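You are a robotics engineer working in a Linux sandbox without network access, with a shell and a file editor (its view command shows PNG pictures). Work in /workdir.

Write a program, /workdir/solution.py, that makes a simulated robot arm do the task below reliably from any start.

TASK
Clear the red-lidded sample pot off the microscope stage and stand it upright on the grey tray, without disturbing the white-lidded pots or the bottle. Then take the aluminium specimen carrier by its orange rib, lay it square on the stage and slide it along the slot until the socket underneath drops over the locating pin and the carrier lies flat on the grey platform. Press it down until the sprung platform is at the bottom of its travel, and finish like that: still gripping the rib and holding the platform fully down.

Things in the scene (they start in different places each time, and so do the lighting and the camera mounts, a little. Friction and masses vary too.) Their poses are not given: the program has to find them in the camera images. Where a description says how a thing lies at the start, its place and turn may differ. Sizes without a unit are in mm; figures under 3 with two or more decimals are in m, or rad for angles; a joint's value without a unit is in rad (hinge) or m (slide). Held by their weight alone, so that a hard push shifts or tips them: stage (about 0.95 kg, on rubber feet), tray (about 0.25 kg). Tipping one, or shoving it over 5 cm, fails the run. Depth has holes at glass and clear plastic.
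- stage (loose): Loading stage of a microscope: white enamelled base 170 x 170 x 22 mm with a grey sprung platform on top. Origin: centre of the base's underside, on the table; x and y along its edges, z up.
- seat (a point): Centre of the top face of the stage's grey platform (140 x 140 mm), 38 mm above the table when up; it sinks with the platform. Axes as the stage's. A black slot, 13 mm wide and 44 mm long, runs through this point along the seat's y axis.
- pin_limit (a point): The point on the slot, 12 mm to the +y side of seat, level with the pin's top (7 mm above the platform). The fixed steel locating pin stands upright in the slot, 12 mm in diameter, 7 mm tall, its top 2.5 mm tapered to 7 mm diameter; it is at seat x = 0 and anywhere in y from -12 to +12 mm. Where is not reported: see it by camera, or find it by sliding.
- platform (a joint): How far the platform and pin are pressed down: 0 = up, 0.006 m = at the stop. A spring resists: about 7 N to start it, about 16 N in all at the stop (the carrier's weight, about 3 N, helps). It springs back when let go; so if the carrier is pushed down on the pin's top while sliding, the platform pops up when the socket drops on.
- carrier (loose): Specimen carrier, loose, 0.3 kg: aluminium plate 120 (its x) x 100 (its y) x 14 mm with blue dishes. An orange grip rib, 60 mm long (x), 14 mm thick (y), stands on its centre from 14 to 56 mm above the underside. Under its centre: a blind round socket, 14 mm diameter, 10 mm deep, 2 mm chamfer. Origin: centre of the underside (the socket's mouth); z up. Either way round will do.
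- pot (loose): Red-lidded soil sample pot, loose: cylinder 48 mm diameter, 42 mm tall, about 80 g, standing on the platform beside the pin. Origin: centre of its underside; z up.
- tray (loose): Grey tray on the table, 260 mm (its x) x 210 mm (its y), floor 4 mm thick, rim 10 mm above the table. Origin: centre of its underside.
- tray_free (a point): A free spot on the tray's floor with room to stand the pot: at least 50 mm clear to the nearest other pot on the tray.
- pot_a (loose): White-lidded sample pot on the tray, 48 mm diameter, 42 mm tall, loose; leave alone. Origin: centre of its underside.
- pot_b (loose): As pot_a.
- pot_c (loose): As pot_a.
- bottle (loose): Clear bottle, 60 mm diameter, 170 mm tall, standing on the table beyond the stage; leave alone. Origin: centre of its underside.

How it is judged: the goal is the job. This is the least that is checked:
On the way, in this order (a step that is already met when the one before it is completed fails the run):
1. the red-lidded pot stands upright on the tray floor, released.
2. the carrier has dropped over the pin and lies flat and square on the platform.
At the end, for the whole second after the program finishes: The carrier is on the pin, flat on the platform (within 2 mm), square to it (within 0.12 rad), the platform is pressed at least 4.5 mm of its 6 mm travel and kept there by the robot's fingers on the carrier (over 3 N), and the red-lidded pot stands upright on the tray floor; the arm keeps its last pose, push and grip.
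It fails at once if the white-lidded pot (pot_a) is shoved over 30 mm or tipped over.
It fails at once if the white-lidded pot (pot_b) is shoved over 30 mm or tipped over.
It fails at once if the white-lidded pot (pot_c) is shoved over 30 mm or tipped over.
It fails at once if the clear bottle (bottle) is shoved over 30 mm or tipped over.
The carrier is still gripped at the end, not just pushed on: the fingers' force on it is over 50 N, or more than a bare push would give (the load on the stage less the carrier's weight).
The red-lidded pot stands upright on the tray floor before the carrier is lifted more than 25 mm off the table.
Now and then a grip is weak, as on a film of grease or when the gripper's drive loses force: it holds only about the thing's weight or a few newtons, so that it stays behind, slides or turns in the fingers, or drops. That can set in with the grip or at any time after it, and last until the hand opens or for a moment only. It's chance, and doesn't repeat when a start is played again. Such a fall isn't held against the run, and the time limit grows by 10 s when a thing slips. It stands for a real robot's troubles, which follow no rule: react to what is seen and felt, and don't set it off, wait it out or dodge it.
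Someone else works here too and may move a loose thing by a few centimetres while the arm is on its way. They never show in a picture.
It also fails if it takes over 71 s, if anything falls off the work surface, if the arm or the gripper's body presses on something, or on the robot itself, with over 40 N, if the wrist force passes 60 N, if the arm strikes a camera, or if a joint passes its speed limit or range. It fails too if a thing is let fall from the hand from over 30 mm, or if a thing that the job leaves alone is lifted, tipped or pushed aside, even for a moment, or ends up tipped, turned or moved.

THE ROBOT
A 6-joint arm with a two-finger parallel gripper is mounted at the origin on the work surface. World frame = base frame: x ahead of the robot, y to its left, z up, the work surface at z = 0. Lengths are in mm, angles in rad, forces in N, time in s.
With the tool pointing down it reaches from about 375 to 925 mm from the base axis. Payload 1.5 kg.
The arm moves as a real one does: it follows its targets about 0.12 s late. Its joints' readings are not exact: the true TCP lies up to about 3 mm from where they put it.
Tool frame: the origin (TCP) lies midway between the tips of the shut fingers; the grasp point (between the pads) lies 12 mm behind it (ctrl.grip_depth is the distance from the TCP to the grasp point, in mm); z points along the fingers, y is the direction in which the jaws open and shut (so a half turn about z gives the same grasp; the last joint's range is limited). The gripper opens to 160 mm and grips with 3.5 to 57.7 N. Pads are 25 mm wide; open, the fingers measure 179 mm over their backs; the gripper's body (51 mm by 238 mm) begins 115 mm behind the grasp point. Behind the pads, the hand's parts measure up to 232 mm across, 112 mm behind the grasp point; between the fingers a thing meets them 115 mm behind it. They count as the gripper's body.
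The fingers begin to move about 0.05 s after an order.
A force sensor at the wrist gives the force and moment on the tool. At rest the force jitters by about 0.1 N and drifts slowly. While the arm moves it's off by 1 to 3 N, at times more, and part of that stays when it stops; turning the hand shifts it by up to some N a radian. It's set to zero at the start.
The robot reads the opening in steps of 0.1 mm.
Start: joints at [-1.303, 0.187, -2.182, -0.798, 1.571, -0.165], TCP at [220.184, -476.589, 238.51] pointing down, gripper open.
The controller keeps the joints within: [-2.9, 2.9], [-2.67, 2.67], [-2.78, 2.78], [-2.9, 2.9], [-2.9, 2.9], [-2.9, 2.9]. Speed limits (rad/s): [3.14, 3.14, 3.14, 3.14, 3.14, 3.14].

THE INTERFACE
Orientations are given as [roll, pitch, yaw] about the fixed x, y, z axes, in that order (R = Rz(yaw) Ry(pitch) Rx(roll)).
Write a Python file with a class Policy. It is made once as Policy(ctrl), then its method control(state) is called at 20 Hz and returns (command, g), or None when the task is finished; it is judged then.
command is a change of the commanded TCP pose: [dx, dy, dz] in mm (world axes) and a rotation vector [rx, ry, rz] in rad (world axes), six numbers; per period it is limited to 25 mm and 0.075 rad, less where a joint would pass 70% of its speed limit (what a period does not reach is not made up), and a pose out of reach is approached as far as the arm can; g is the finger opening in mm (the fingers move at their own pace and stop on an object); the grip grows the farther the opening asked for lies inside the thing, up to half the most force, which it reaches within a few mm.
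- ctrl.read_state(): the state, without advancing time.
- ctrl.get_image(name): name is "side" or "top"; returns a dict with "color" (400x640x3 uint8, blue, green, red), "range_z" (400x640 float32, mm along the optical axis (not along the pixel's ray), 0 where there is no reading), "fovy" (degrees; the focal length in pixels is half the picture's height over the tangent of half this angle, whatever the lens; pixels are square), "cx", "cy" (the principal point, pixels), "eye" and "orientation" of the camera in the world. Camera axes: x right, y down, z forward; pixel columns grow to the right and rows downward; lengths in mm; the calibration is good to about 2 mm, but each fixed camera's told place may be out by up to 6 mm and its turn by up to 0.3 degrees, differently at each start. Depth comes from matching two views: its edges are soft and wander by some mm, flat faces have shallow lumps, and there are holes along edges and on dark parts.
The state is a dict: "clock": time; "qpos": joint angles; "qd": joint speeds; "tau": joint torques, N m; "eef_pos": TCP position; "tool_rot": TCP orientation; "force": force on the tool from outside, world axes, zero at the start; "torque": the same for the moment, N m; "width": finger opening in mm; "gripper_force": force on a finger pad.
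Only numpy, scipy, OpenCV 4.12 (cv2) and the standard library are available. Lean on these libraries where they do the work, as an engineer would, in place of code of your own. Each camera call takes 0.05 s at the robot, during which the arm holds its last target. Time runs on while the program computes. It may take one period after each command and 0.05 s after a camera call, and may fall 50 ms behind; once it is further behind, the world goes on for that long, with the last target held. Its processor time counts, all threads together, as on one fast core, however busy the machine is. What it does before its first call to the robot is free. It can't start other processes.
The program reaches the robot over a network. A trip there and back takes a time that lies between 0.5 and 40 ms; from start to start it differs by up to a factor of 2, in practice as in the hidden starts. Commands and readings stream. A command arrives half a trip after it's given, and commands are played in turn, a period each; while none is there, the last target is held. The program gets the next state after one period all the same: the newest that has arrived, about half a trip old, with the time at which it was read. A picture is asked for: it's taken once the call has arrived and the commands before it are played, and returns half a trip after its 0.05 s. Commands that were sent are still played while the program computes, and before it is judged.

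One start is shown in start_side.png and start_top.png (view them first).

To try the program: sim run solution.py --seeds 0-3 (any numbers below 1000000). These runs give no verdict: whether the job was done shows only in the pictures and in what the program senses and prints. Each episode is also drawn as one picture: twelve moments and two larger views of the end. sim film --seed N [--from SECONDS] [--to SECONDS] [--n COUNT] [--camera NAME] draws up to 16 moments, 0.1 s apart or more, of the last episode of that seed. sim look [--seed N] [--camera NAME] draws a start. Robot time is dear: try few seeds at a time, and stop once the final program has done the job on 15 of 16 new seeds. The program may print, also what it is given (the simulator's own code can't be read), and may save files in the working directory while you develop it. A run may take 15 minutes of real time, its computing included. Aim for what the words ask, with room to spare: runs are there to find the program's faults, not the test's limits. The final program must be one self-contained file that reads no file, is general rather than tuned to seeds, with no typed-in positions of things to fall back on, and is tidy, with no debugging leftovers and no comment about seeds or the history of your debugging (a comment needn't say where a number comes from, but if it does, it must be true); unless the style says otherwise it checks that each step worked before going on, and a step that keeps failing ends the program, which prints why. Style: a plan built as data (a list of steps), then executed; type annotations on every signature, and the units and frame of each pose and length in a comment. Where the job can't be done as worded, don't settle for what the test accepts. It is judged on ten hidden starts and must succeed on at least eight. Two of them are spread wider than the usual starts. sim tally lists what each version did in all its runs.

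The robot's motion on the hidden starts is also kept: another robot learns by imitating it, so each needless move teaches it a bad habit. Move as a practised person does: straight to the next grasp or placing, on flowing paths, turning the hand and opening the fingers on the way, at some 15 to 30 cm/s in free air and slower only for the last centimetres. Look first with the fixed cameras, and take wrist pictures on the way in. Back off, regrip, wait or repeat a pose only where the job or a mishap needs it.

View /workdir/start_side.png

View /workdir/start_top.png

```bash
cd /workdir; ls -la; sim --help; sim run --help; sim look --help; python3 -V; nproc
```

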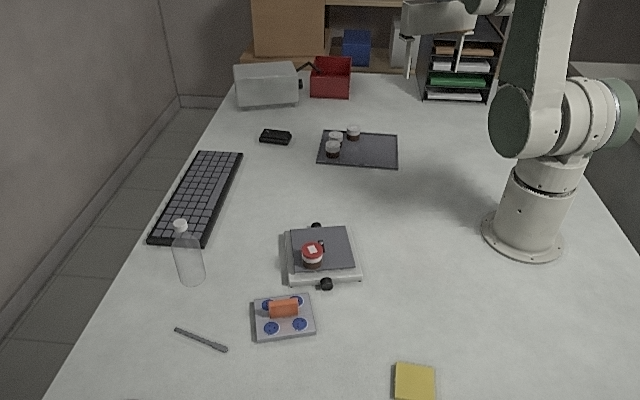

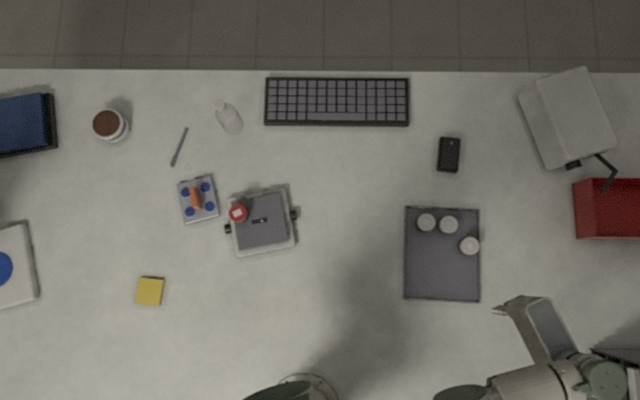

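```text
total 644
drwxr-xr-x  3 agent agent   4096 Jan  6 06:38 .
drwxr-xr-x 23 root  root    4096 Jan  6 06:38 ..
drwxr-xr-x  2 agent agent   4096 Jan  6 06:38 pics
-rw-r--r--  1 agent agent 349968 Jan  1  1970 start_side.png
-rw-r--r--  1 agent agent 293112 Jan  1  1970 start_top.png
usage: sim [-h] {run,look,film,tally} ...

positional arguments:
  {run,look,film,tally}

options:
  -h, --help            show this help message and exit
usage: sim run [-h] [--seeds SEEDS] [--film] program

positional arguments:
  program

options:
  -h, --help     show this help message and exit
  --seeds SEEDS
  --film
usage: sim look [-h] [--seed SEED] [--camera CAMERA]

options:
  -h, --help       show this help message and exit
  --seed SEED
  --camera CAMERA
Python 3.13.15
4
```

```bash
cd /workdir; mkdir -p data; cat > cap.py <<'E'
import numpy as np, pickle, time, os
class Policy:
    def __init__(s, ctrl):
        s.c=ctrl
        d={'state':ctrl.read_state()}
        for n in ('side','top'):
            d[n]=[ctrl.get_image(n) for _ in range(3)]
        print([a for a in dir(ctrl) if not a.startswith('_')], ctrl.grip_depth)
        print(d['state'], ctrl.read_state()['clock'])
        for n in ('side','top'):
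            print({k:v for k,v in d[n][0].items() if k not in('color','range_z')})
        k=len(os.listdir('data'))
        pickle.dump(d,open(f'data/c{k:03d}.pkl','wb'))
    def control(s,st): return None
E
time sim run cap.py --seeds 0-7; ls data pics; sim tally
```

```text
seed 0: ran (1.62 s)
  peaks (forces smoothed over 0.04 s; joint_speed as a share of its limit): {'wrist_N': 0.13, 'joint_speed': 0.0}
  printed:
    ['MotionError', 'get_image', 'grip_depth', 'read_state'] 11.5
    {'clock': 0.0, 'qpos': array([-1.30321003,  0.18706535, -2.18968941, -0.79188608,  1.57085659,
           -0.165204  ]), 'qd': array([ 5.39591478e-04,  6.41263575e-05, -1.85378413e-03, -3.98042618e-04,
           -1.26132560e-03,  1.34477025e-04]), 'tau': array([-1.04395809e-01, -3.46333438e+01,  1.96932040e+01, -4.99617196e+00,
           -1.19142125e-02,  1.55539620e-03]), 'eef_pos': array([ 218.64914476, -470.94999854,  233.71049399]), 'tool_rot': array([-3.13921882,  0.01387083, -1.13798999]), 'force': array([0., 0., 0.]), 'torque': array([-7.85358480e-05, -1.10502447e-03,  6.68440795e-04]), 'gripper_force': 0.0, 'width': 160.00799999999998} 0.3167
    {'fovy': 49.962398001728566, 'cx': 313.3358274731138, 'cy': 197.17689040806943, 'eye': array([473.28866747, 851.8162705 , 739.09264317]), 'orientation': array([-2.21082359, -0.01645308, -3.02560064])}
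    {'fovy': 50.290873661857525, 'cx': 323.9609776728124, 'cy': 196.38204012509465, 'eye': array([ 385.77844671,  -59.67869919, 1185.64516858]), 'orientation': array([-2.98203535e+00, -1.80373900e-03, -1.57810897e+00])}
seed 1: ran (1.63 s)
  peaks (forces smoothed over 0.04 s; joint_speed as a share of its limit): {'wrist_N': 0.13, 'joint_speed': 0.0}
  printed:
    ['MotionError', 'get_image', 'grip_depth', 'read_state'] 11.5
    {'clock': 0.0, 'qpos': array([-1.30320771,  0.18706748, -2.18969264, -0.79188839,  1.57085724,
           -0.16519787]), 'qd': array([-1.38509061e-04,  5.42139945e-04, -1.70915697e-03, -3.07414276e-05,
            6.25616533e-04,  9.90084181e-04]), 'tau': array([-1.03562379e-01, -3.46383836e+01,  1.96951061e+01, -4.99560121e+00,
           -7.66723852e-03,  3.59707183e-03]), 'eef_pos': array([ 218.650077  , -470.9482275 ,  233.70847093]), 'tool_rot': array([-3.13921776,  0.01387375, -1.13799379]), 'force': array([0., 0., 0.]), 'torque': array([0.01280786, 0.00853808, 0.00482614]), 'gripper_force': 0.0, 'width': 160.00799999999998} 0.3333
    {'fovy': 49.962398001728566, 'cx': 313.3358274731138, 'cy': 197.17689040806943, 'eye': array([472.85536412, 866.14517753, 753.51099015]), 'orientation': array([-2.21861025,  0.01759423, -3.05529813])}
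    {'fovy': 50.290873661857525, 'cx': 323.9609776728124, 'cy': 196.38204012509465, 'eye': array([ 368.27242433,  -49.10615093, 1206.70456682]), 'orientation': array([-2.97341533,  0.00413141, -1.59070981])}
seed 2: ran (1.62 s)
  peaks (forces smoothed over 0.04 s; joint_speed as a share of its limit): {'wrist_N': 0.13, 'joint_speed': 0.0}
  printed:
    ['MotionError', 'get_image', 'grip_depth', 'read_state'] 11.5
    {'clock': 0.0, 'qpos': array([-1.30320459,  0.18706756, -2.18969115, -0.7918863 ,  1.57085472,
           -0.16519601]), 'qd': array([-2.60791985e-04, -7.00905172e-05, -2.48224851e-04,  3.63868623e-04,
            1.50476044e-04, -5.86555175e-04]), 'tau': array([-1.04382002e-01, -3.46417714e+01,  1.96930538e+01, -4.99624858e+00,
           -1.15654789e-02, -2.75036787e-03]), 'eef_pos': array([ 218.65092593, -470.94790606,  233.70865342]), 'tool_rot': array([-3.13922016,  0.01387484, -1.13799253]), 'force': array([0., 0., 0.]), 'torque': array([-0.00019662,  0.0018607 ,  0.00140314]), 'gripper_force': 0.0, 'width': 160.00799999999998} 0.325
    {'fovy': 49.962398001728566, 'cx': 313.3358274731138, 'cy': 197.17689040806943, 'eye': array([469.12880779, 870.07642212, 775.26763805]), 'orientation': array([-2.22322109e+00, -2.44335000e-03, -3.01834151e+00])}
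    {'fovy': 50.290873661857525, 'cx': 323.9609776728124, 'cy': 196.38204012509465, 'eye': array([ 379.70181948,  -32.15084402, 1212.01396808]), 'orientation': array([-2.97832547, -0.0273075 , -1.55635612])}
seed 3: ran (1.62 s)
  peaks (forces smoothed over 0.04 s; joint_speed as a share of its limit): {'wrist_N': 0.13, 'joint_speed': 0.0}
  printed:
    ['MotionError', 'get_image', 'grip_depth', 'read_state'] 11.5
    {'clock': 0.0, 'qpos': array([-1.30320684,  0.18706714, -2.18969347, -0.79188656,  1.57086036,
           -0.16519909]), 'qd': array([-0.00042228,  0.00085922, -0.00076448,  0.00055906, -0.00063741,
           -0.00035628]), 'tau': array([-1.07598703e-01, -3.46474631e+01,  1.96921879e+01, -4.99193679e+00,
           -9.75187441e-03, -5.33069107e-04]), 'eef_pos': array([ 218.65107771, -470.94694134,  233.70791591]), 'tool_rot': array([-3.13921428,  0.01387551, -1.1379917 ]), 'force': array([0., 0., 0.]), 'torque': array([-0.01008292,  0.00157926,  0.00768646]), 'gripper_force': 0.0, 'width': 160.00799999999998} 0.3167
    {'fovy': 49.962398001728566, 'cx': 313.3358274731138, 'cy': 197.17689040806943, 'eye': array([452.83510438, 875.67061753, 739.78819539]), 'orientation': array([-2.18204451, -0.00762132, -3.03037241])}
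    {'fovy': 50.290873661857525, 'cx': 323.9609776728124, 'cy': 196.38204012509465, 'eye': array([ 392.73153811,  -48.94909634, 1212.92430233]), 'orientation': array([-3.00817123,  0.00711416, -1.54756358])}
seed 4: ran (1.63 s)
  peaks (forces smoothed over 0.04 s; joint_speed as a share of its limit): {'wrist_N': 0.13, 'joint_speed': 0.0}
  printed:
    ['MotionError', 'get_image', 'grip_depth', 'read_state'] 11.5
    {'clock': 0.0, 'qpos': array([-1.30320716,  0.18706757, -2.18969181, -0.7918847 ,  1.57085772,
           -0.16519925]), 'qd': array([-5.79317450e-05,  6.01484525e-04, -1.15071193e-03, -4.27634069e-04,
           -8.96283218e-04,  3.67732263e-04]), 'tau': array([-1.05052257e-01, -3.46447533e+01,  1.96921707e+01, -4.99472448e+00,
           -1.50025760e-02, -2.08505153e-03]), 'eef_pos': array([ 218.65030364, -470.94749279,  233.70803687]), 'tool_rot': array([-3.13921677,  0.01387657, -1.13799186]), 'force': array([0., 0., 0.]), 'torque': array([ 0.00178863, -0.00334533,  0.01565453]), 'gripper_force': 0.0, 'width': 160.00799999999998} 0.3333
    {'fovy': 49.962398001728566, 'cx': 313.3358274731138, 'cy': 197.17689040806943, 'eye': array([488.48856473, 839.00205278, 768.05379172]), 'orientation': array([-2.22905374, -0.0054806 , -3.07502574])}
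    {'fovy': 50.290873661857525, 'cx': 323.9609776728124, 'cy': 196.38204012509465, 'eye': array([ 369.32849441,  -62.20905422, 1210.0934298 ]), 'orientation': array([-2.97143517,  0.01373079, -1.55893519])}
seed 5: ran (1.63 s)
  peaks (forces smoothed over 0.04 s; joint_speed as a share of its limit): {'wrist_N': 0.13, 'joint_speed': 0.0}
  printed:
    ['MotionError', 'get_image', 'grip_depth', 'read_state'] 11.5
    {'clock': 0.0, 'qpos': array([-1.30320666,  0.18706512, -2.18969241, -0.7918901 ,  1.57085816,
           -0.16520216]), 'qd': array([ 0.00031569,  0.00140417, -0.00134986, -0.00086514, -0.00014147,
            0.00011906]), 'tau': array([-1.04672101e-01, -3.46517973e+01,  1.96883212e+01, -4.99295308e+00,
           -1.60340937e-02,  1.80736817e-03]), 'eef_pos': array([ 218.65103885, -470.94874722,  233.71012696]), 'tool_rot': array([-3.13921749,  0.01386934, -1.13798846]), 'force': array([0., 0., 0.]), 'torque': array([-0.01506578, -0.0052988 , -0.00128532]), 'gripper_force': 0.0, 'width': 160.00799999999998} 0.3333
    {'fovy': 49.962398001728566, 'cx': 313.3358274731138, 'cy': 197.17689040806943, 'eye': array([455.88049039, 862.83418179, 758.95606575]), 'orientation': array([-2.20351308,  0.02231751, -3.04575361])}
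    {'fovy': 50.290873661857525, 'cx': 323.9609776728124, 'cy': 196.38204012509465, 'eye': array([ 378.22571185,  -37.26305242, 1197.76628825]), 'orientation': array([-2.98611157, -0.01670959, -1.58688632])}
seed 6: ran (1.63 s)
  peaks (forces smoothed over 0.04 s; joint_speed as a share of its limit): {'wrist_N': 0.13, 'joint_speed': 0.0}
  printed:
    ['MotionError', 'get_image', 'grip_depth', 'read_state'] 11.5
    {'clock': 0.0, 'qpos': array([-1.30321024,  0.18706473, -2.18969249, -0.79188756,  1.57085395,
           -0.16519641]), 'qd': array([-0.00048086,  0.00121472, -0.00079956, -0.00050506, -0.00075784,
            0.00044089]), 'tau': array([-1.06247351e-01, -3.46451590e+01,  1.96927995e+01, -4.99112284e+00,
           -7.88731440e-03,  1.73664284e-03]), 'eef_pos': array([ 218.6480491 , -470.94915097,  233.70977078]), 'tool_rot': array([-3.13922136,  0.01387226, -1.13799778]), 'force': array([0., 0., 0.]), 'torque': array([ 0.00186343, -0.01008226,  0.00695209]), 'gripper_force': 0.0, 'width': 160.00799999999998} 0.3333
    {'fovy': 49.962398001728566, 'cx': 313.3358274731138, 'cy': 197.17689040806943, 'eye': array([473.44067759, 852.37834819, 752.35414638]), 'orientation': array([-2.1986485 , -0.0188381 , -3.04395001])}
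    {'fovy': 50.290873661857525, 'cx': 323.9609776728124, 'cy': 196.38204012509465, 'eye': array([ 405.39233129,  -63.26085714, 1200.1751779 ]), 'orientation': array([-2.99824793, -0.00325284, -1.55814691])}
seed 7: ran (1.62 s)
  peaks (forces smoothed over 0.04 s; joint_speed as a share of its limit): {'wrist_N': 0.13, 'joint_speed': 0.0}
  printed:
    ['MotionError', 'get_image', 'grip_depth', 'read_state'] 11.5
    {'clock': 0.0, 'qpos': array([-1.30320939,  0.18706765, -2.18969299, -0.79189099,  1.57085774,
           -0.16520141]), 'qd': array([-3.41785499e-04,  4.06323144e-04, -8.19985330e-04,  9.83798576e-05,
            3.69402251e-04, -4.32341394e-04]), 'tau': array([-1.05152052e-01, -3.46408258e+01,  1.96896844e+01, -4.98745759e+00,
           -1.45103563e-02, -5.32673174e-03]), 'eef_pos': array([ 218.64955924, -470.94906405,  233.70875747]), 'tool_rot': array([-3.13921755,  0.01387161, -1.13799193]), 'force': array([0., 0., 0.]), 'torque': array([ 0.01188118, -0.00414128, -0.01096994]), 'gripper_force': 0.0, 'width': 160.00799999999998} 0.325
    {'fovy': 49.962398001728566, 'cx': 313.3358274731138, 'cy': 197.17689040806943, 'eye': array([454.84780236, 847.55687736, 759.52832683]), 'orientation': array([-2.24125965,  0.02295843, -3.05103398])}
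    {'fovy': 50.290873661857525, 'cx': 323.9609776728124, 'cy': 196.38204012509465, 'eye': array([ 365.06870964,  -58.53323127, 1190.72081218]), 'orientation': array([-2.96903585,  0.0120321 , -1.54124742])}
8 run
data:
c000.pkl
c001.pkl
c002.pkl
c003.pkl
c004.pkl
c005.pkl
c006.pkl
c007.pkl

pics:
version 1, cap.py: 8 runs, on seeds 0-7; peak wrist force 0 N, highest fall 0 mm, largest shift of a thing to be left alone 0 mm
The program as it stands hasn't run.

real	0m8.818s
user	0m0.017s
sys	0m0.012s
```

```bash
cd /workdir; cat > viz.py <<'E'
import numpy as np, pickle, cv2, sys
from scipy.spatial.transform import Rotation as Rot
def load(k): return pickle.load(open(f'data/c{k:03d}.pkl','rb'))
def cloud(im,z=None):
    f=200/np.tan(np.radians(im['fovy'])/2)
    v,u=np.mgrid[:400,:640]
    z=im['range_z'] if z is None else z
    P=np.stack([(u-im['cx'])/f*z,(v-im['cy'])/f*z,z],-1)
    return P@Rot.from_euler('xyz',im['orientation']).as_matrix().T+im['eye']
if __name__=='__main__':
    for n in ('side','top'):
        ims=[load(k)[n][0]['color'] for k in range(8)]
        cv2.imwrite(f'm_{n}.png',np.vstack([np.hstack(ims[i:i+2]) for i in range(0,8,2)]))
    d=load(0); rows=[]
    for n in ('side','top'):
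        im=d[n][0]; P=cloud(im)
        h=cv2.applyColorMap(np.clip((P[...,2]+10)*255/100,0,255).astype('u1'),cv2.COLORMAP_TURBO); h[im['range_z']==0]=0
        rows.append(np.hstack([im['color'],h]))
        print(np.std(d[n][0]['range_z'][250:280,380:400]-d[n][1]['range_z'][250:280,380:400]),np.std(d[n][0]['color'][250:280,380:400]*1.-d[n][1]['color'][250:280,380:400]))
    cv2.imwrite('h.png',cv2.resize(np.vstack(rows),None,fx=1.5,fy=1.5))
E
python3 viz.py
```

View /workdir/m_side.png

View /workdir/m_top.png

View /workdir/h.png

```text
60.241505 2.156251247986756
95.48266 1.7795130420052185
```

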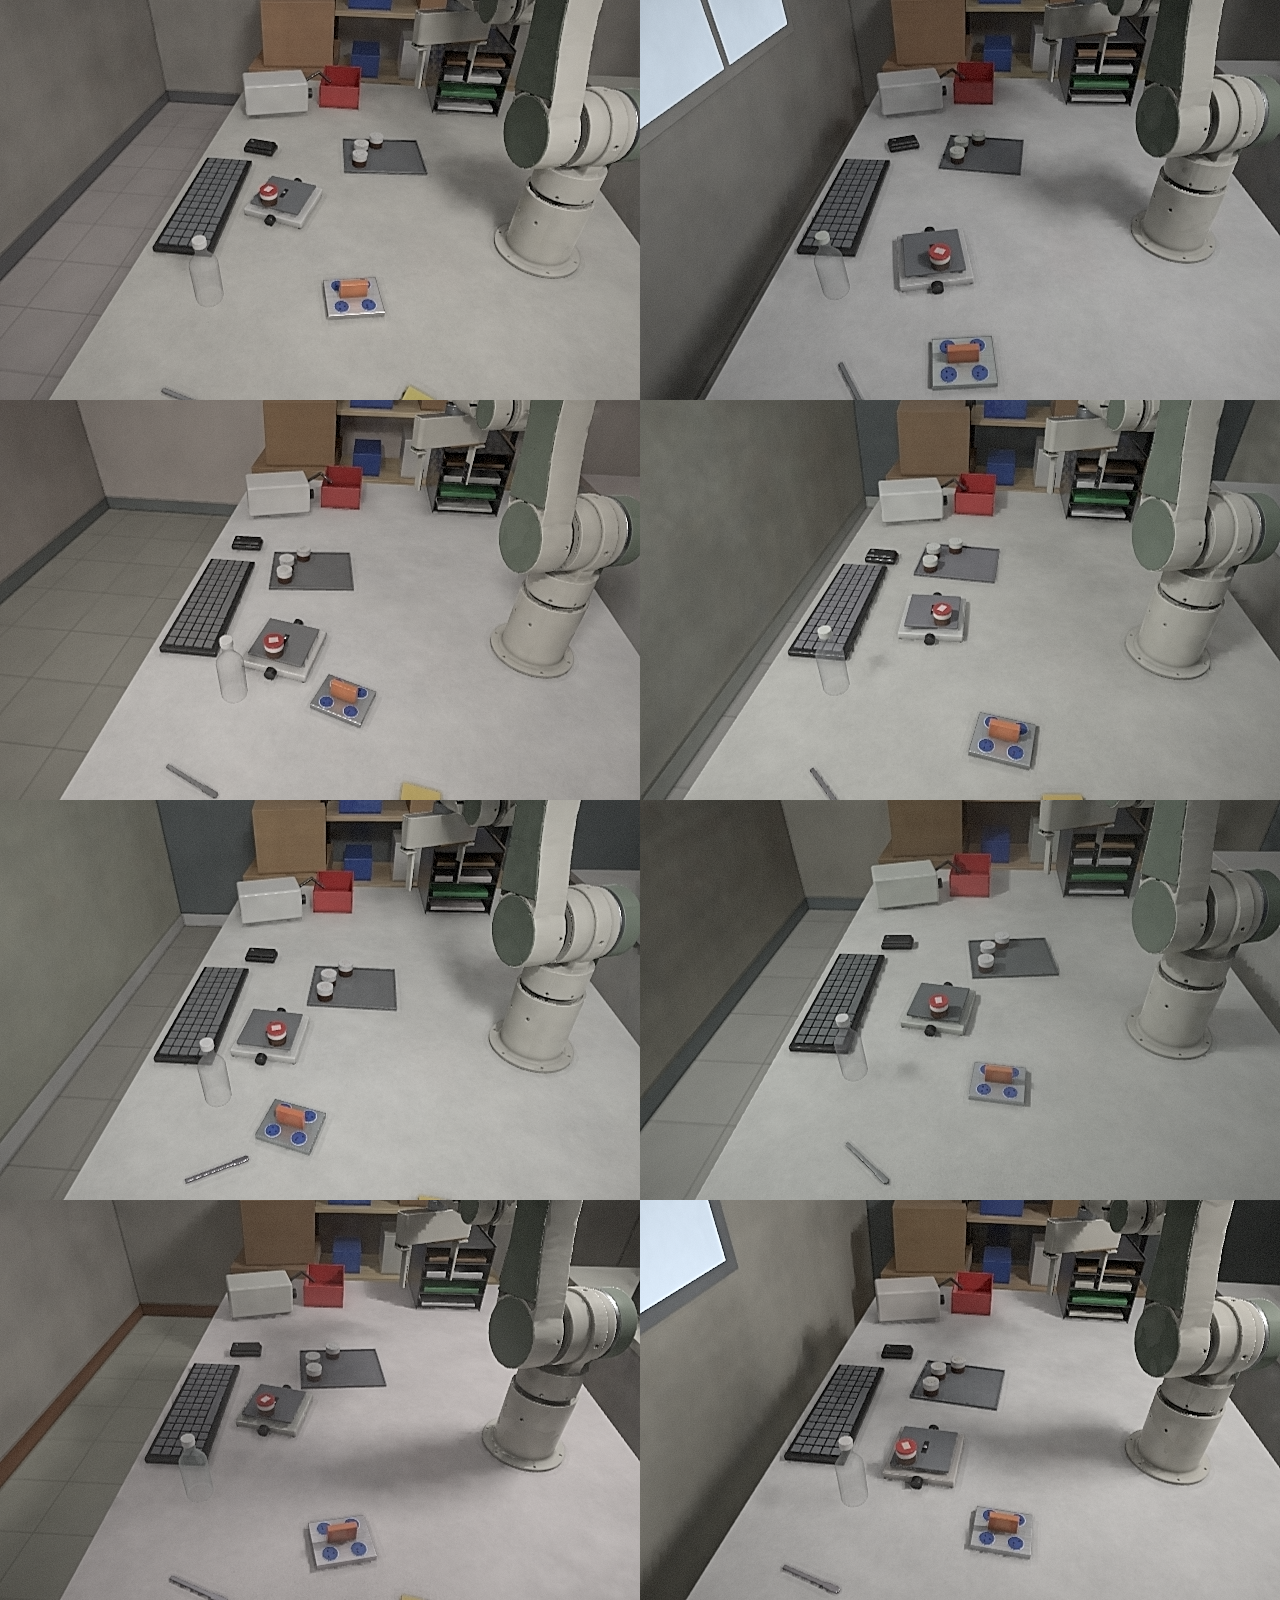

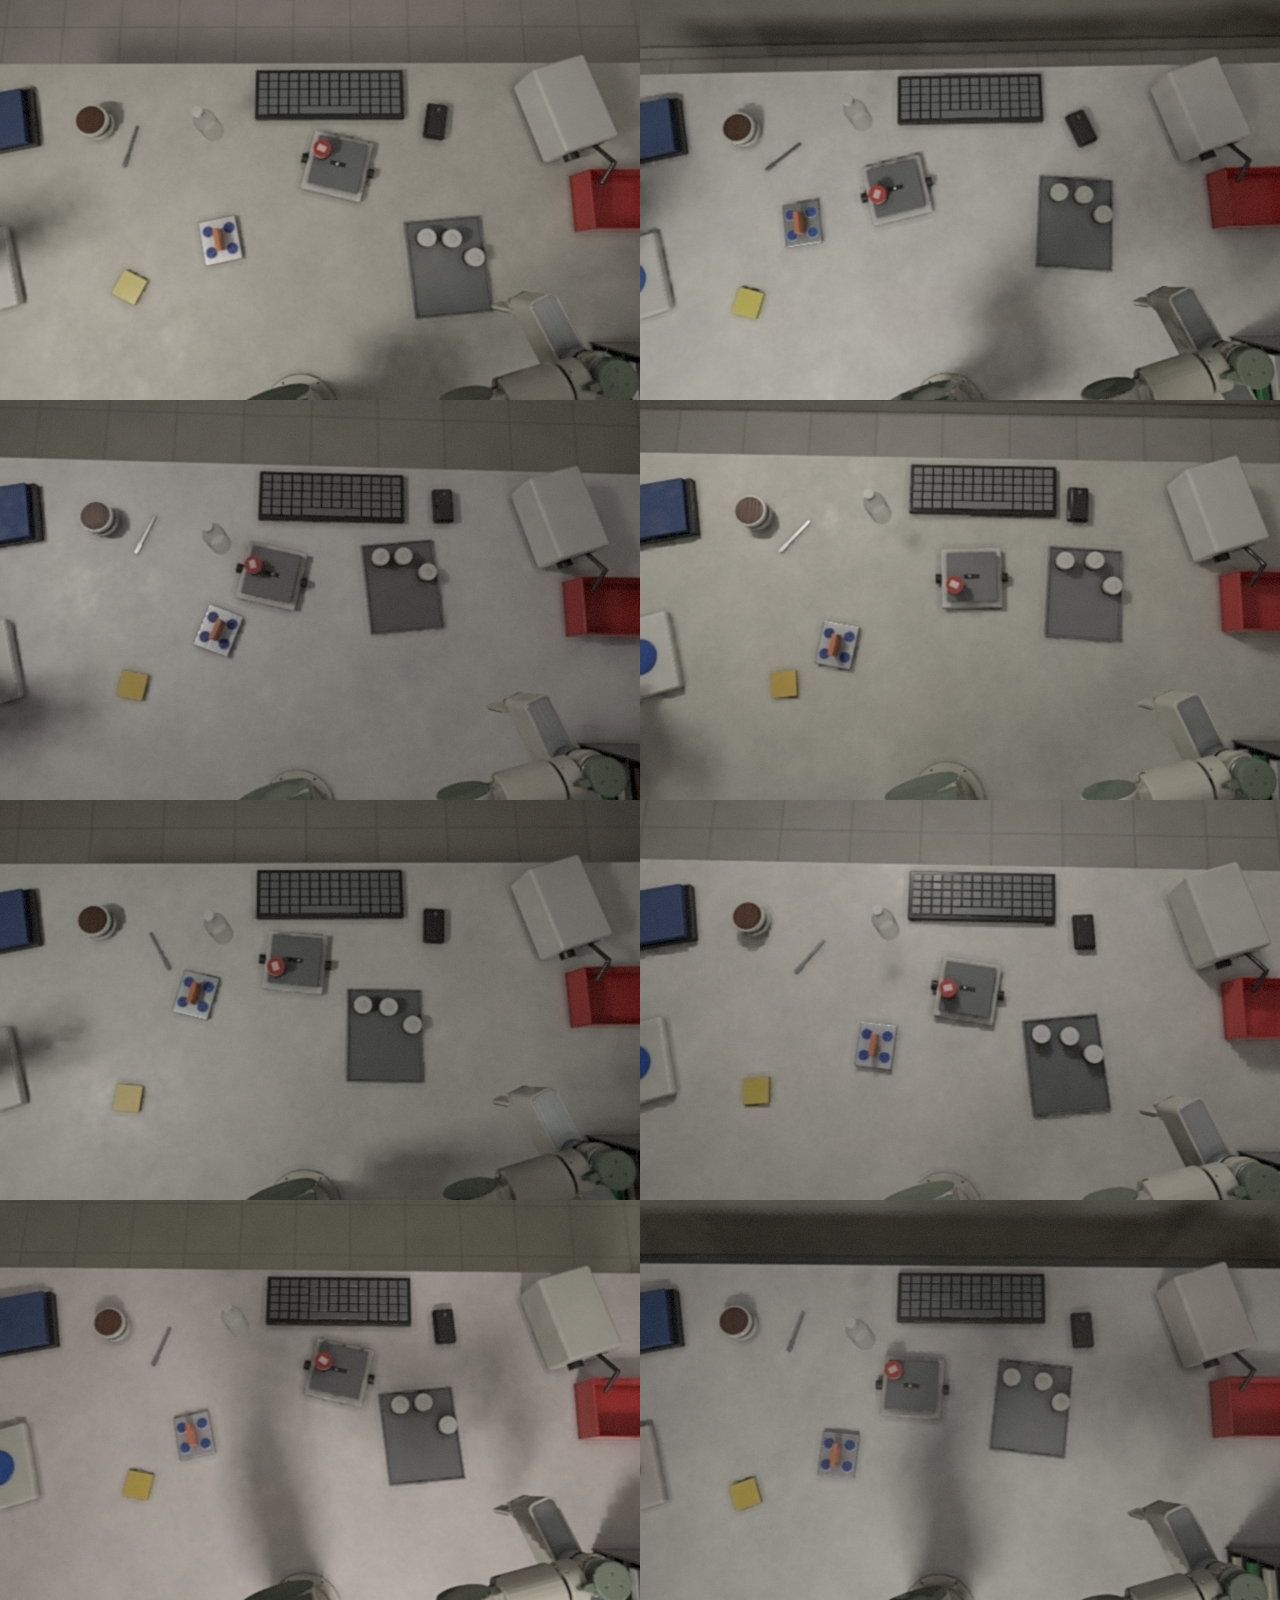

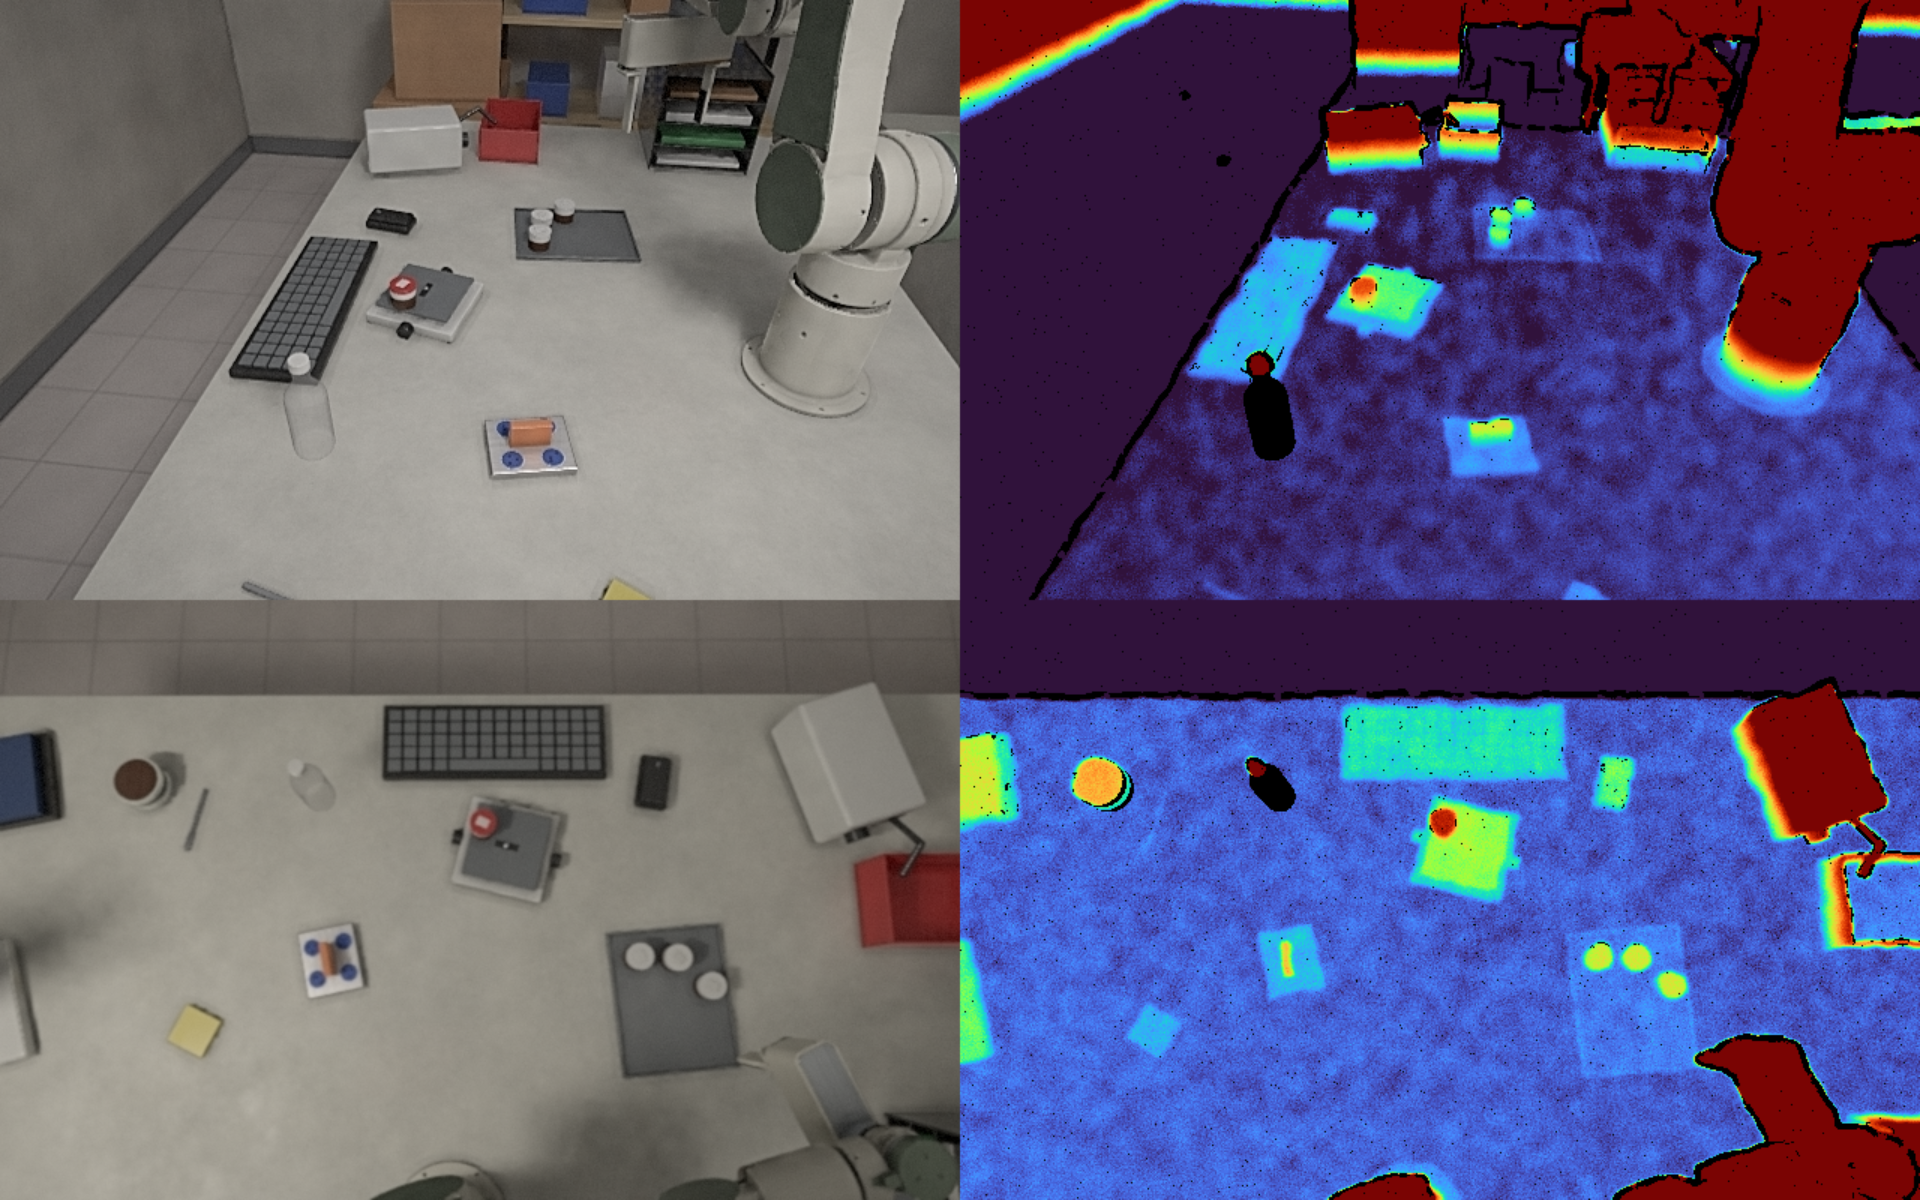

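```bash
cd /workdir; cat > v2.py <<'E'
from viz import *
def ortho(im,c,z,half=110,res=0.7):
    f=200/np.tan(np.radians(im['fovy'])/2); R=Rot.from_euler('xyz',im['orientation']).as_matrix()
    g=np.arange(half,-half,-res); X,Y=np.meshgrid(g+c[0],g+c[1],indexing='ij')
    Q=(np.stack([X,Y,0*X+z],-1)-im['eye'])@R
    return cv2.remap(im['color'],(Q[...,0]/Q[...,2]*f+im['cx']).astype('f4'),(Q[...,1]/Q[...,2]*f+im['cy']).astype('f4'),cv2.INTER_CUBIC)
if __name__=='__main__':
  rows=[]
  for k in range(8):
    d=load(k); im=d['top'][0]; P=cloud(im); hsv=cv2.cvtColor(im['color'],cv2.COLOR_BGR2HSV)
    ok=(im['range_z']>0)&(abs(P[...,1])<450)&(P[...,0]>300)&(P[...,0]<850)
    red=ok&((hsv[...,0]<4)|(hsv[...,0]>170))&(hsv[...,1]>120)&(P[...,2]>60)
    org=ok&(hsv[...,0]>4)&(hsv[...,0]<15)&(hsv[...,1]>100)&(P[...,2]>35)&(P[...,2]<75)
    p=np.median(P[red],0); c=np.median(P[org],0)
    m=ok&(np.linalg.norm(P[...,:2]-p[:2],axis=-1)<170)&(P[...,2]>33); s=P[m].mean(0)
    print(k,p.round(),c.round(),s.round())
    for n in ('top','side'):
        im=d[n][0]; Q=cloud(im); m=(im['range_z']>0)&(abs(Q[...,1])<500)&(Q[...,0]>200)&(Q[...,0]<850)&(abs(Q[...,2])<20)
        q=Q[m]; A=np.c_[(q[:,0]-550)/1000,q[:,1]/1000,np.ones(len(q))]; w=np.ones(len(q),bool)
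        for _ in range(6):
            co=np.linalg.lstsq(A[w],q[w,2],rcond=None)[0]; r=q[:,2]-A@co; w=abs(r)<2*r[w].std()+.5
        print('   ',n,co.round(1),r[w].std().round(1))
    rows.append(np.hstack([ortho(d['top'][0],s,38),ortho(d['side'][0],s,38),ortho(d['top'][0],c,14),ortho(d['side'][0],c,14)]))
  cv2.imwrite('o1.png',np.vstack(rows[:4]));cv2.imwrite('o2.png',np.vstack(rows[4:]))
E
python3 v2.py
```

View /workdir/o1.png

View /workdir/o2.png

```text
0 [694. -59.  81.] [458. 220.  51.] [661. -99.  43.]
    top [-1.7 -0.5  1.3] 2.5
    side [-4.5  1.8 -6.6] 1.7
1 [572. 185.  75.] [503. 411.  48.] [598. 151.  42.]
    top [-0.6  4.4 -4. ] 2.5
    side [-0.8 -1.8 -1.4] 1.8
2 [648. 125.  82.] [476. 227.  52.] [637.  98.  49.]
    top [ 4.  -0.4  3.6] 2.6
    side [ 5.9  1.8 -2.9] 1.9
3 [569. -10.  84.] [407. 314.  54.] [604. -54.  47.]
    top [-0.3 -4.6  5.6] 2.5
    side [ 1.7 -5.6  1.9] 1.8
4 [637.  72.  74.] [575. 298.  47.] [660.  24.  41.]
    top [-0.3 -0.1 -3.9] 2.5
    side [ 2.   2.3 -0.5] 1.9
5 [568.   4.  81.] [425. 199.  54.] [585. -44.  45.]
    top [ 2.8 -2.1  3.1] 2.5
    side [-0.  -0.4  0.6] 1.8
6 [664. -40.  71.] [464. 322.  45.] [650. -69.  45.]
    top [-1.8 -1.1 -6.6] 2.6
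    side [-2.2  2.1 -6.3] 1.8
7 [636. 124.  78.] [410. 279.  49.] [608.  88.  47.]
    top [ 1.5 -5.  -0.3] 2.5
    side [ 4.  -1.1  1.4] 1.9
```

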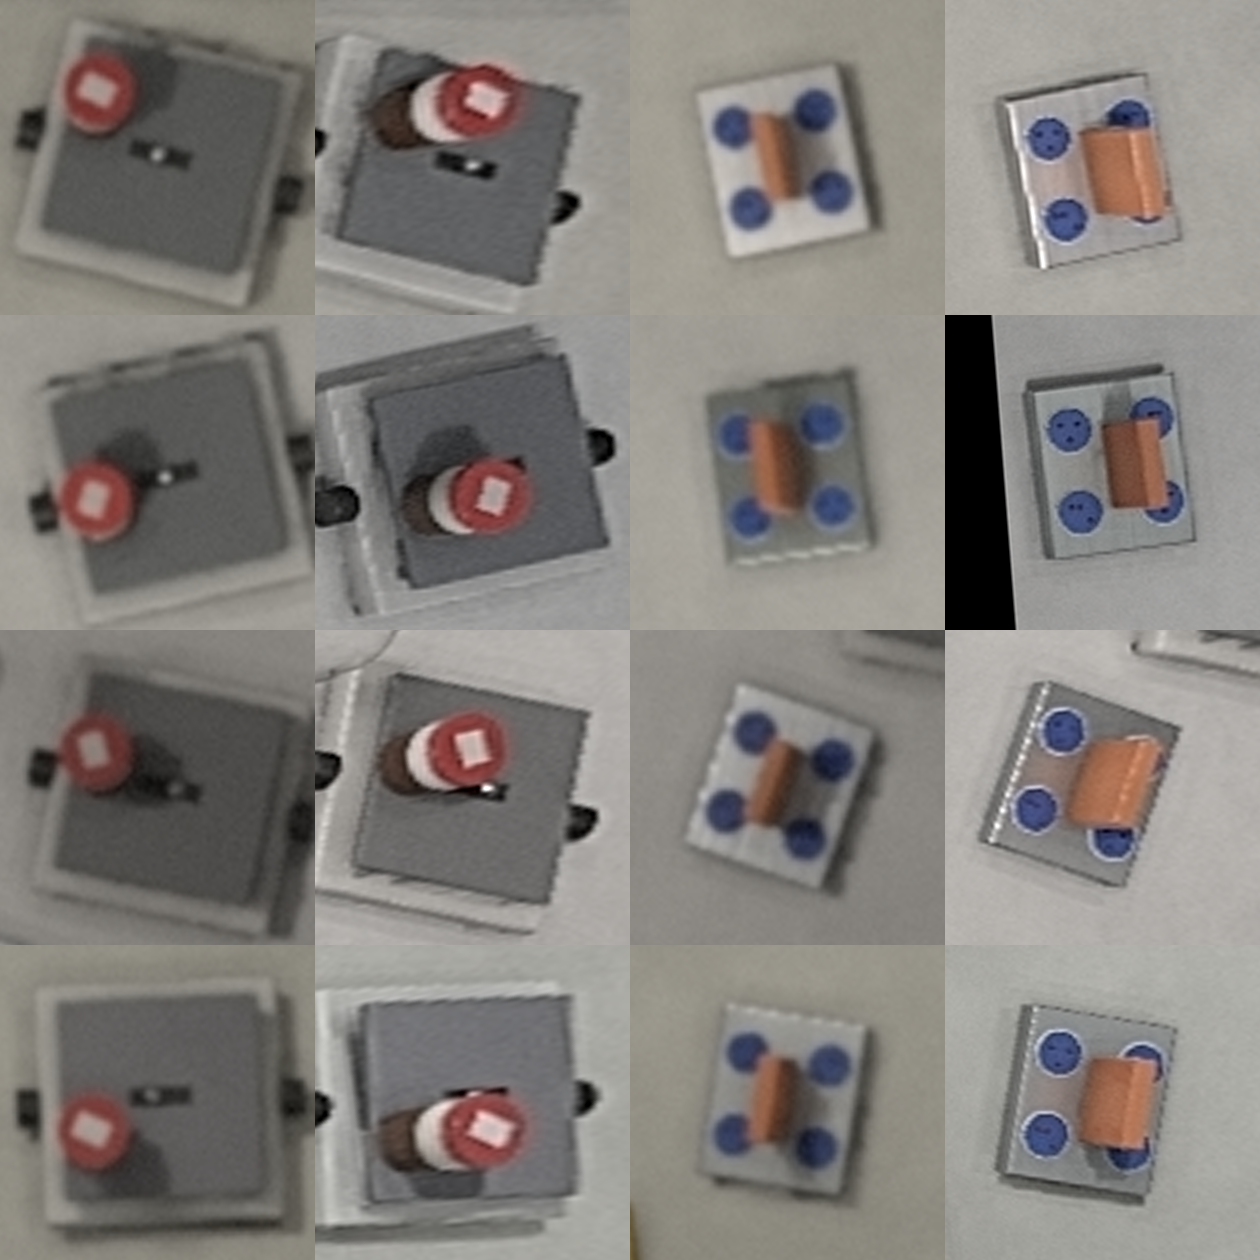

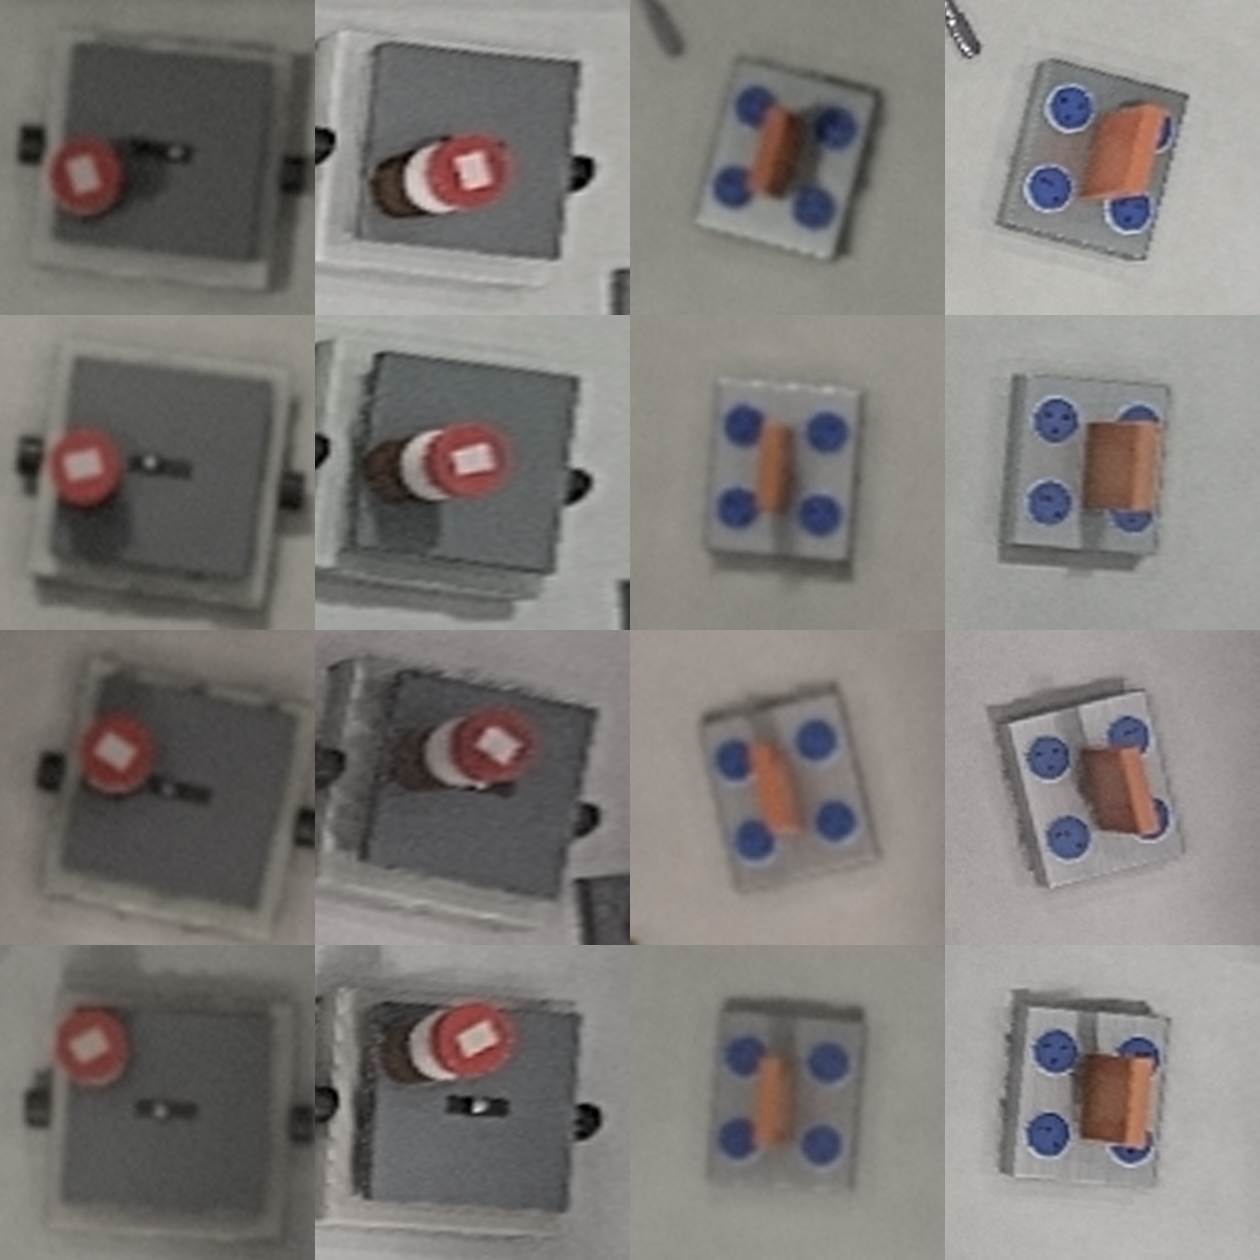

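```bash
cd /workdir; cat > v3.py <<'E'
from viz import *
from v2 import ortho
def level(im):
    im=dict(im)
    for it in range(2):
        Q=cloud(im); m=(im['range_z']>0)&(abs(Q[...,1])<550)&(Q[...,0]>150)&(Q[...,0]<850)&(abs(Q[...,2])<20)
        q=Q[m]; A=np.c_[q[:,:2]-im['eye'][:2],np.ones(len(q))]; w=np.ones(len(q),bool)
        for _ in range(6):
            co=np.linalg.lstsq(A[w],q[w,2],rcond=None)[0]; r=q[:,2]-A@co; w=abs(r)<2*r[w].std()+.5
        R=Rot.from_rotvec([-co[1],co[0],0])*Rot.from_euler('xyz',im['orientation'])
        im['orientation']=R.as_euler('xyz'); im['eye']=im['eye']-[0,0,co[2]]
    return im
def onplane(im,uv,z):
    f=200/np.tan(np.radians(im['fovy'])/2); R=Rot.from_euler('xyz',im['orientation']).as_matrix()
    d=np.c_[(uv[:,0]-im['cx'])/f,(uv[:,1]-im['cy'])/f,np.ones(len(uv))]@R.T
    return im['eye']+d*((z-im['eye'][2])/d[:,2])[:,None]
if __name__=='__main__':
  res={'top':[],'side':[]}
  np.set_printoptions(suppress=True,linewidth=150)
  for k in range(8):
    d=load(k); print(k)
    for n in ('top','side'):
        im=level(d[n][0]); P=cloud(im); c=im['color'].astype('f4'); hsv=cv2.cvtColor(im['color'],cv2.COLOR_BGR2HSV)
        res[n].append(np.where((im['range_z']>0)&(abs(P[...,2])<8),P[...,2],np.nan))
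        ok=(im['range_z']>0)&(abs(P[...,1])<500)&(P[...,0]>300)&(P[...,0]<850)
        red=ok&((hsv[...,0]<4)|(hsv[...,0]>170))&(hsv[...,1]>110)&(P[...,2]>65)
        org=ok&(hsv[...,0]>4)&(hsv[...,0]<15)&(hsv[...,1]>100)&(P[...,2]>15)&(P[...,2]<65)&(P[...,1]>150)&(hsv[...,2]>80)
        v,u=np.nonzero(red); h=cv2.convexHull(onplane(im,np.c_[u,v],77)[:,:2].astype('f4')); M=cv2.moments(h)
        print(' ',n,'eye dz',(im['eye']-d[n][0]['eye'])[2].round(1),'pot',np.round([M['m10']/M['m00'],M['m01']/M['m00'],np.median(P[red][:,2]),M['m00']],1),'hsv',np.median(hsv[red],0),np.percentile(hsv[org],[5,50,95],axis=0).T.ravel())
        b=(c[...,0]-c[...,2])/(c.sum(-1)+1)
        nn,lab,st,ce=cv2.connectedComponentsWithStats(((b>0.11)&(abs(P[...,1])<500)&(P[...,0]>300)&(P[...,0]<850)|((b>.11)&(im['range_z']==0))).astype('u1'))
        for i in range(1,nn):
            if 15<st[i,4]<300: print('      ',onplane(im,ce[i:i+1],15)[0,:2].round(1),st[i,4],np.median(P[lab==i][:,2]).round(1),b[lab==i].max().round(2))
  o=[cv2.applyColorMap(np.clip(np.nan_to_num(cv2.blur(np.nan_to_num(np.nanmedian(res[n],0)),(9,9)))*40+128,0,255).astype('u1'),cv2.COLORMAP_TURBO) for n in res]
  cv2.imwrite('h.png',np.hstack(o))
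E
python3 v3.py 2>/dev/null
```

View /workdir/h.png

```text
0
  top eye dz -1.4 pot [ 697.9  -58.3   79.5 1418.7] hsv [  1. 134. 117.] [  9.   10.   11.  103.  122.  133.   93.  144.  164.6]
       [491.8 200. ] 63 15.5 0.25
       [480.3 257.7] 47 12.4 0.21
       [435.4 188.1] 63 14.7 0.21
       [423.1 245.3] 51 13.2 0.21
  side eye dz 4.6 pot [ 691.4  -59.4   78.  1478.4] hsv [  0. 136. 123.] [  9.   10.   10.  106.  128.  135.  129.  168.  200.9]
       [  522.3 -1399.8] 29 743.7 0.26
       [492.4 195. ] 51 14.4 0.7
       [417.6 239.9] 109 14.1 0.3
       [474.9 251.9] 105 16.0 0.35
1
  top eye dz 4.2 pot [ 574.3  182.2   78.5 1364.6] hsv [  2. 135. 133.] [  8.  10.  10. 104. 131. 146.  87. 131. 158.]
       [538.4 381.6] 73 14.5 0.27
       [530.6 444. ] 39 14.6 0.24
       [480.7 373.8] 71 16.4 0.27
       [471. 433.] 56 13.8 0.27
  side eye dz 2.7 pot [ 577.9  179.3   77.5 1524.2] hsv [  0. 133. 127.] [  8.   9.   9. 107. 123. 139.  90. 116. 158.]
       [  468.9 -1606.8] 24 756.2 0.22
       [  520.6 -1399.2] 38 756.2 0.28
       [  391.7 -1207.9] 16 756.2 0.29
       [479.4 363.7] 60 16.6 0.27
       [547.2 374.9] 78 17.2 0.3
       [476.2 426.6] 186 16.8 0.46
       [533.8 434.4] 187 15.5 0.78
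2
  top eye dz -2.9 pot [ 647.3  134.2   77.8 1333.8] hsv [  2. 121.  98.] [  9.   10.   10.1 104.9 121.  140.   84.8 123.  133.2]
       [510.5 250.8] 41 15.8 0.18
       [489.7 194.7] 65 15.3 0.29
       [454.4 270.7] 45 13.8 0.19
       [435.7 214.5] 62 13.1 0.31
  side eye dz 1.6 pot [ 649.   138.2   77.6 1693.5] hsv [  1. 134. 127.] [  9.    10.    10.   106.   130.   137.   129.75 171.   194.  ]
       [433.4 216.2] 61 15.6 0.65
       [511.6 251.9] 98 13.9 0.31
       [456.6 270.9] 104 14.7 0.27
3
  top eye dz -5.8 pot [ 576.2   -6.1   78.2 1335.3] hsv [  2. 122. 118.] [  9.   10.   10.  106.  130.5 147.   83.  132.5 151. ]
       [443.6 346.8] 43 16.6 0.21
       [432.9 287.7] 55 18.4 0.22
       [384.8 357.2] 43 15.8 0.21
       [376.1 297. ] 65 15.5 0.26
  side eye dz 3.3 pot [ 575.2   -1.3   79.2 1414.9] hsv [  0. 128. 136.] [  9.    10.    10.   108.15 128.5  140.   123.15 159.   184.  ]
       [  280.5 -2937.5] 24 743.1 0.22
       [  381.9 -1384.9] 60 743.1 0.25
       [442.  289.1] 22 13.7 0.21
       [366.6 300.1] 50 15.5 0.27
       [441.1 348.3] 138 15.6 0.36
       [383.3 357.8] 152 13.8 0.3
4
  top eye dz 4.0 pot [ 639.2   71.8   77.7 1208.1] hsv [  2. 133.  99.] [  7.   9.   9. 104. 134. 154.  85. 124. 131.]
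       [771.7 779.6] 55 1201.8 0.88
       [612.9 324.5] 45 16.4 0.25
       [596.3 265.3] 72 14.4 0.31
       [554.9 338.7] 50 13.2 0.25
       [540.8 280.4] 67 14.9 0.23
  side eye dz -1.5 pot [ 638.5   70.5   79.  1486.6] hsv [  0. 130. 137.] [  7.    8.    9.  106.7 126.  138.  123.7 158.  188. ]
       [  522.9 -1470.8] 41 757.4 0.25
       [534.7 277.6] 88 15.7 0.35
       [608.9 319.3] 125 16.2 0.42
       [552.3 334.2] 134 14.9 0.38
5
  top eye dz -2.6 pot [ 575.7    6.1   77.2 1358. ] hsv [  1. 124. 123.] [  9.    10.    10.   104.   120.   129.    92.05 131.   138.95]
       [455.2 231.1] 61 14.0 0.27
       [449.3 172.2] 70 14.7 0.29
       [396.5 236.1] 66 16.0 0.27
       [392.2 177.2] 73 14.8 0.28
  side eye dz -0.4 pot [ 585.2   12.3   79.8 1327.5] hsv [  0.  122.  133.5] [  8.    10.    10.   101.65 107.   120.35 102.   123.   161.  ]
       [390.4 179.5] 24 16.4 0.21
       [462.  232.2] 104 16.5 0.32
       [403.6 236.9] 102 15.1 0.24
6
  top eye dz 6.4 pot [ 668.6  -39.5   78.  1435.6] hsv [  2. 130.  98.] [  7.     8.     9.   103.95 125.   139.   129.85 148.   156.  ]
       [498.4 304.8] 59 14.2 0.25
       [484.3 364.3] 44 16.5 0.23
       [441.9 291.7] 60 14.7 0.25
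       [427.6 349.4] 53 13.6 0.24
  side eye dz 4.2 pot [ 671.2  -40.1   77.5 1194.3] hsv [  1.  120.   97.5] [  5.    7.    8.  103.  110.  124.  104.  158.  172.5]
       [505.2 298.6] 70 14.6 0.23
       [429.8 341.4] 135 16.7 0.23
       [486.3 355.1] 139 17.0 0.27
7
  top eye dz 0.2 pot [ 638.9  132.9   78.2 1283.3] hsv [  2.  121.5 111. ] [  9.   10.   11.  103.  116.  126.  114.3 137.  144. ]
       [441.3 316.3] 43 14.8 0.19
       [435.7 255.7] 55 14.9 0.18
       [382.1 321.2] 46 13.6 0.2
       [378.2 260.8] 53 12.5 0.19
  side eye dz -0.3 pot [  489.2  -358.9    78.1 36775.6] hsv [  1. 132. 138.] [  7.5   9.   10.  108.  120.  141.   87.5 120.  179. ]
       [  278.5 -2749.6] 29 752.1 0.25
       [  382.8 -1359.8] 47 752.1 0.25
       [446.7 254.5] 35 15.3 0.23
       [370.5 261.4] 25 18.0 0.31
       [442.9 313.4] 133 14.3 0.32
       [385.2 318.5] 141 14.7 0.34
```

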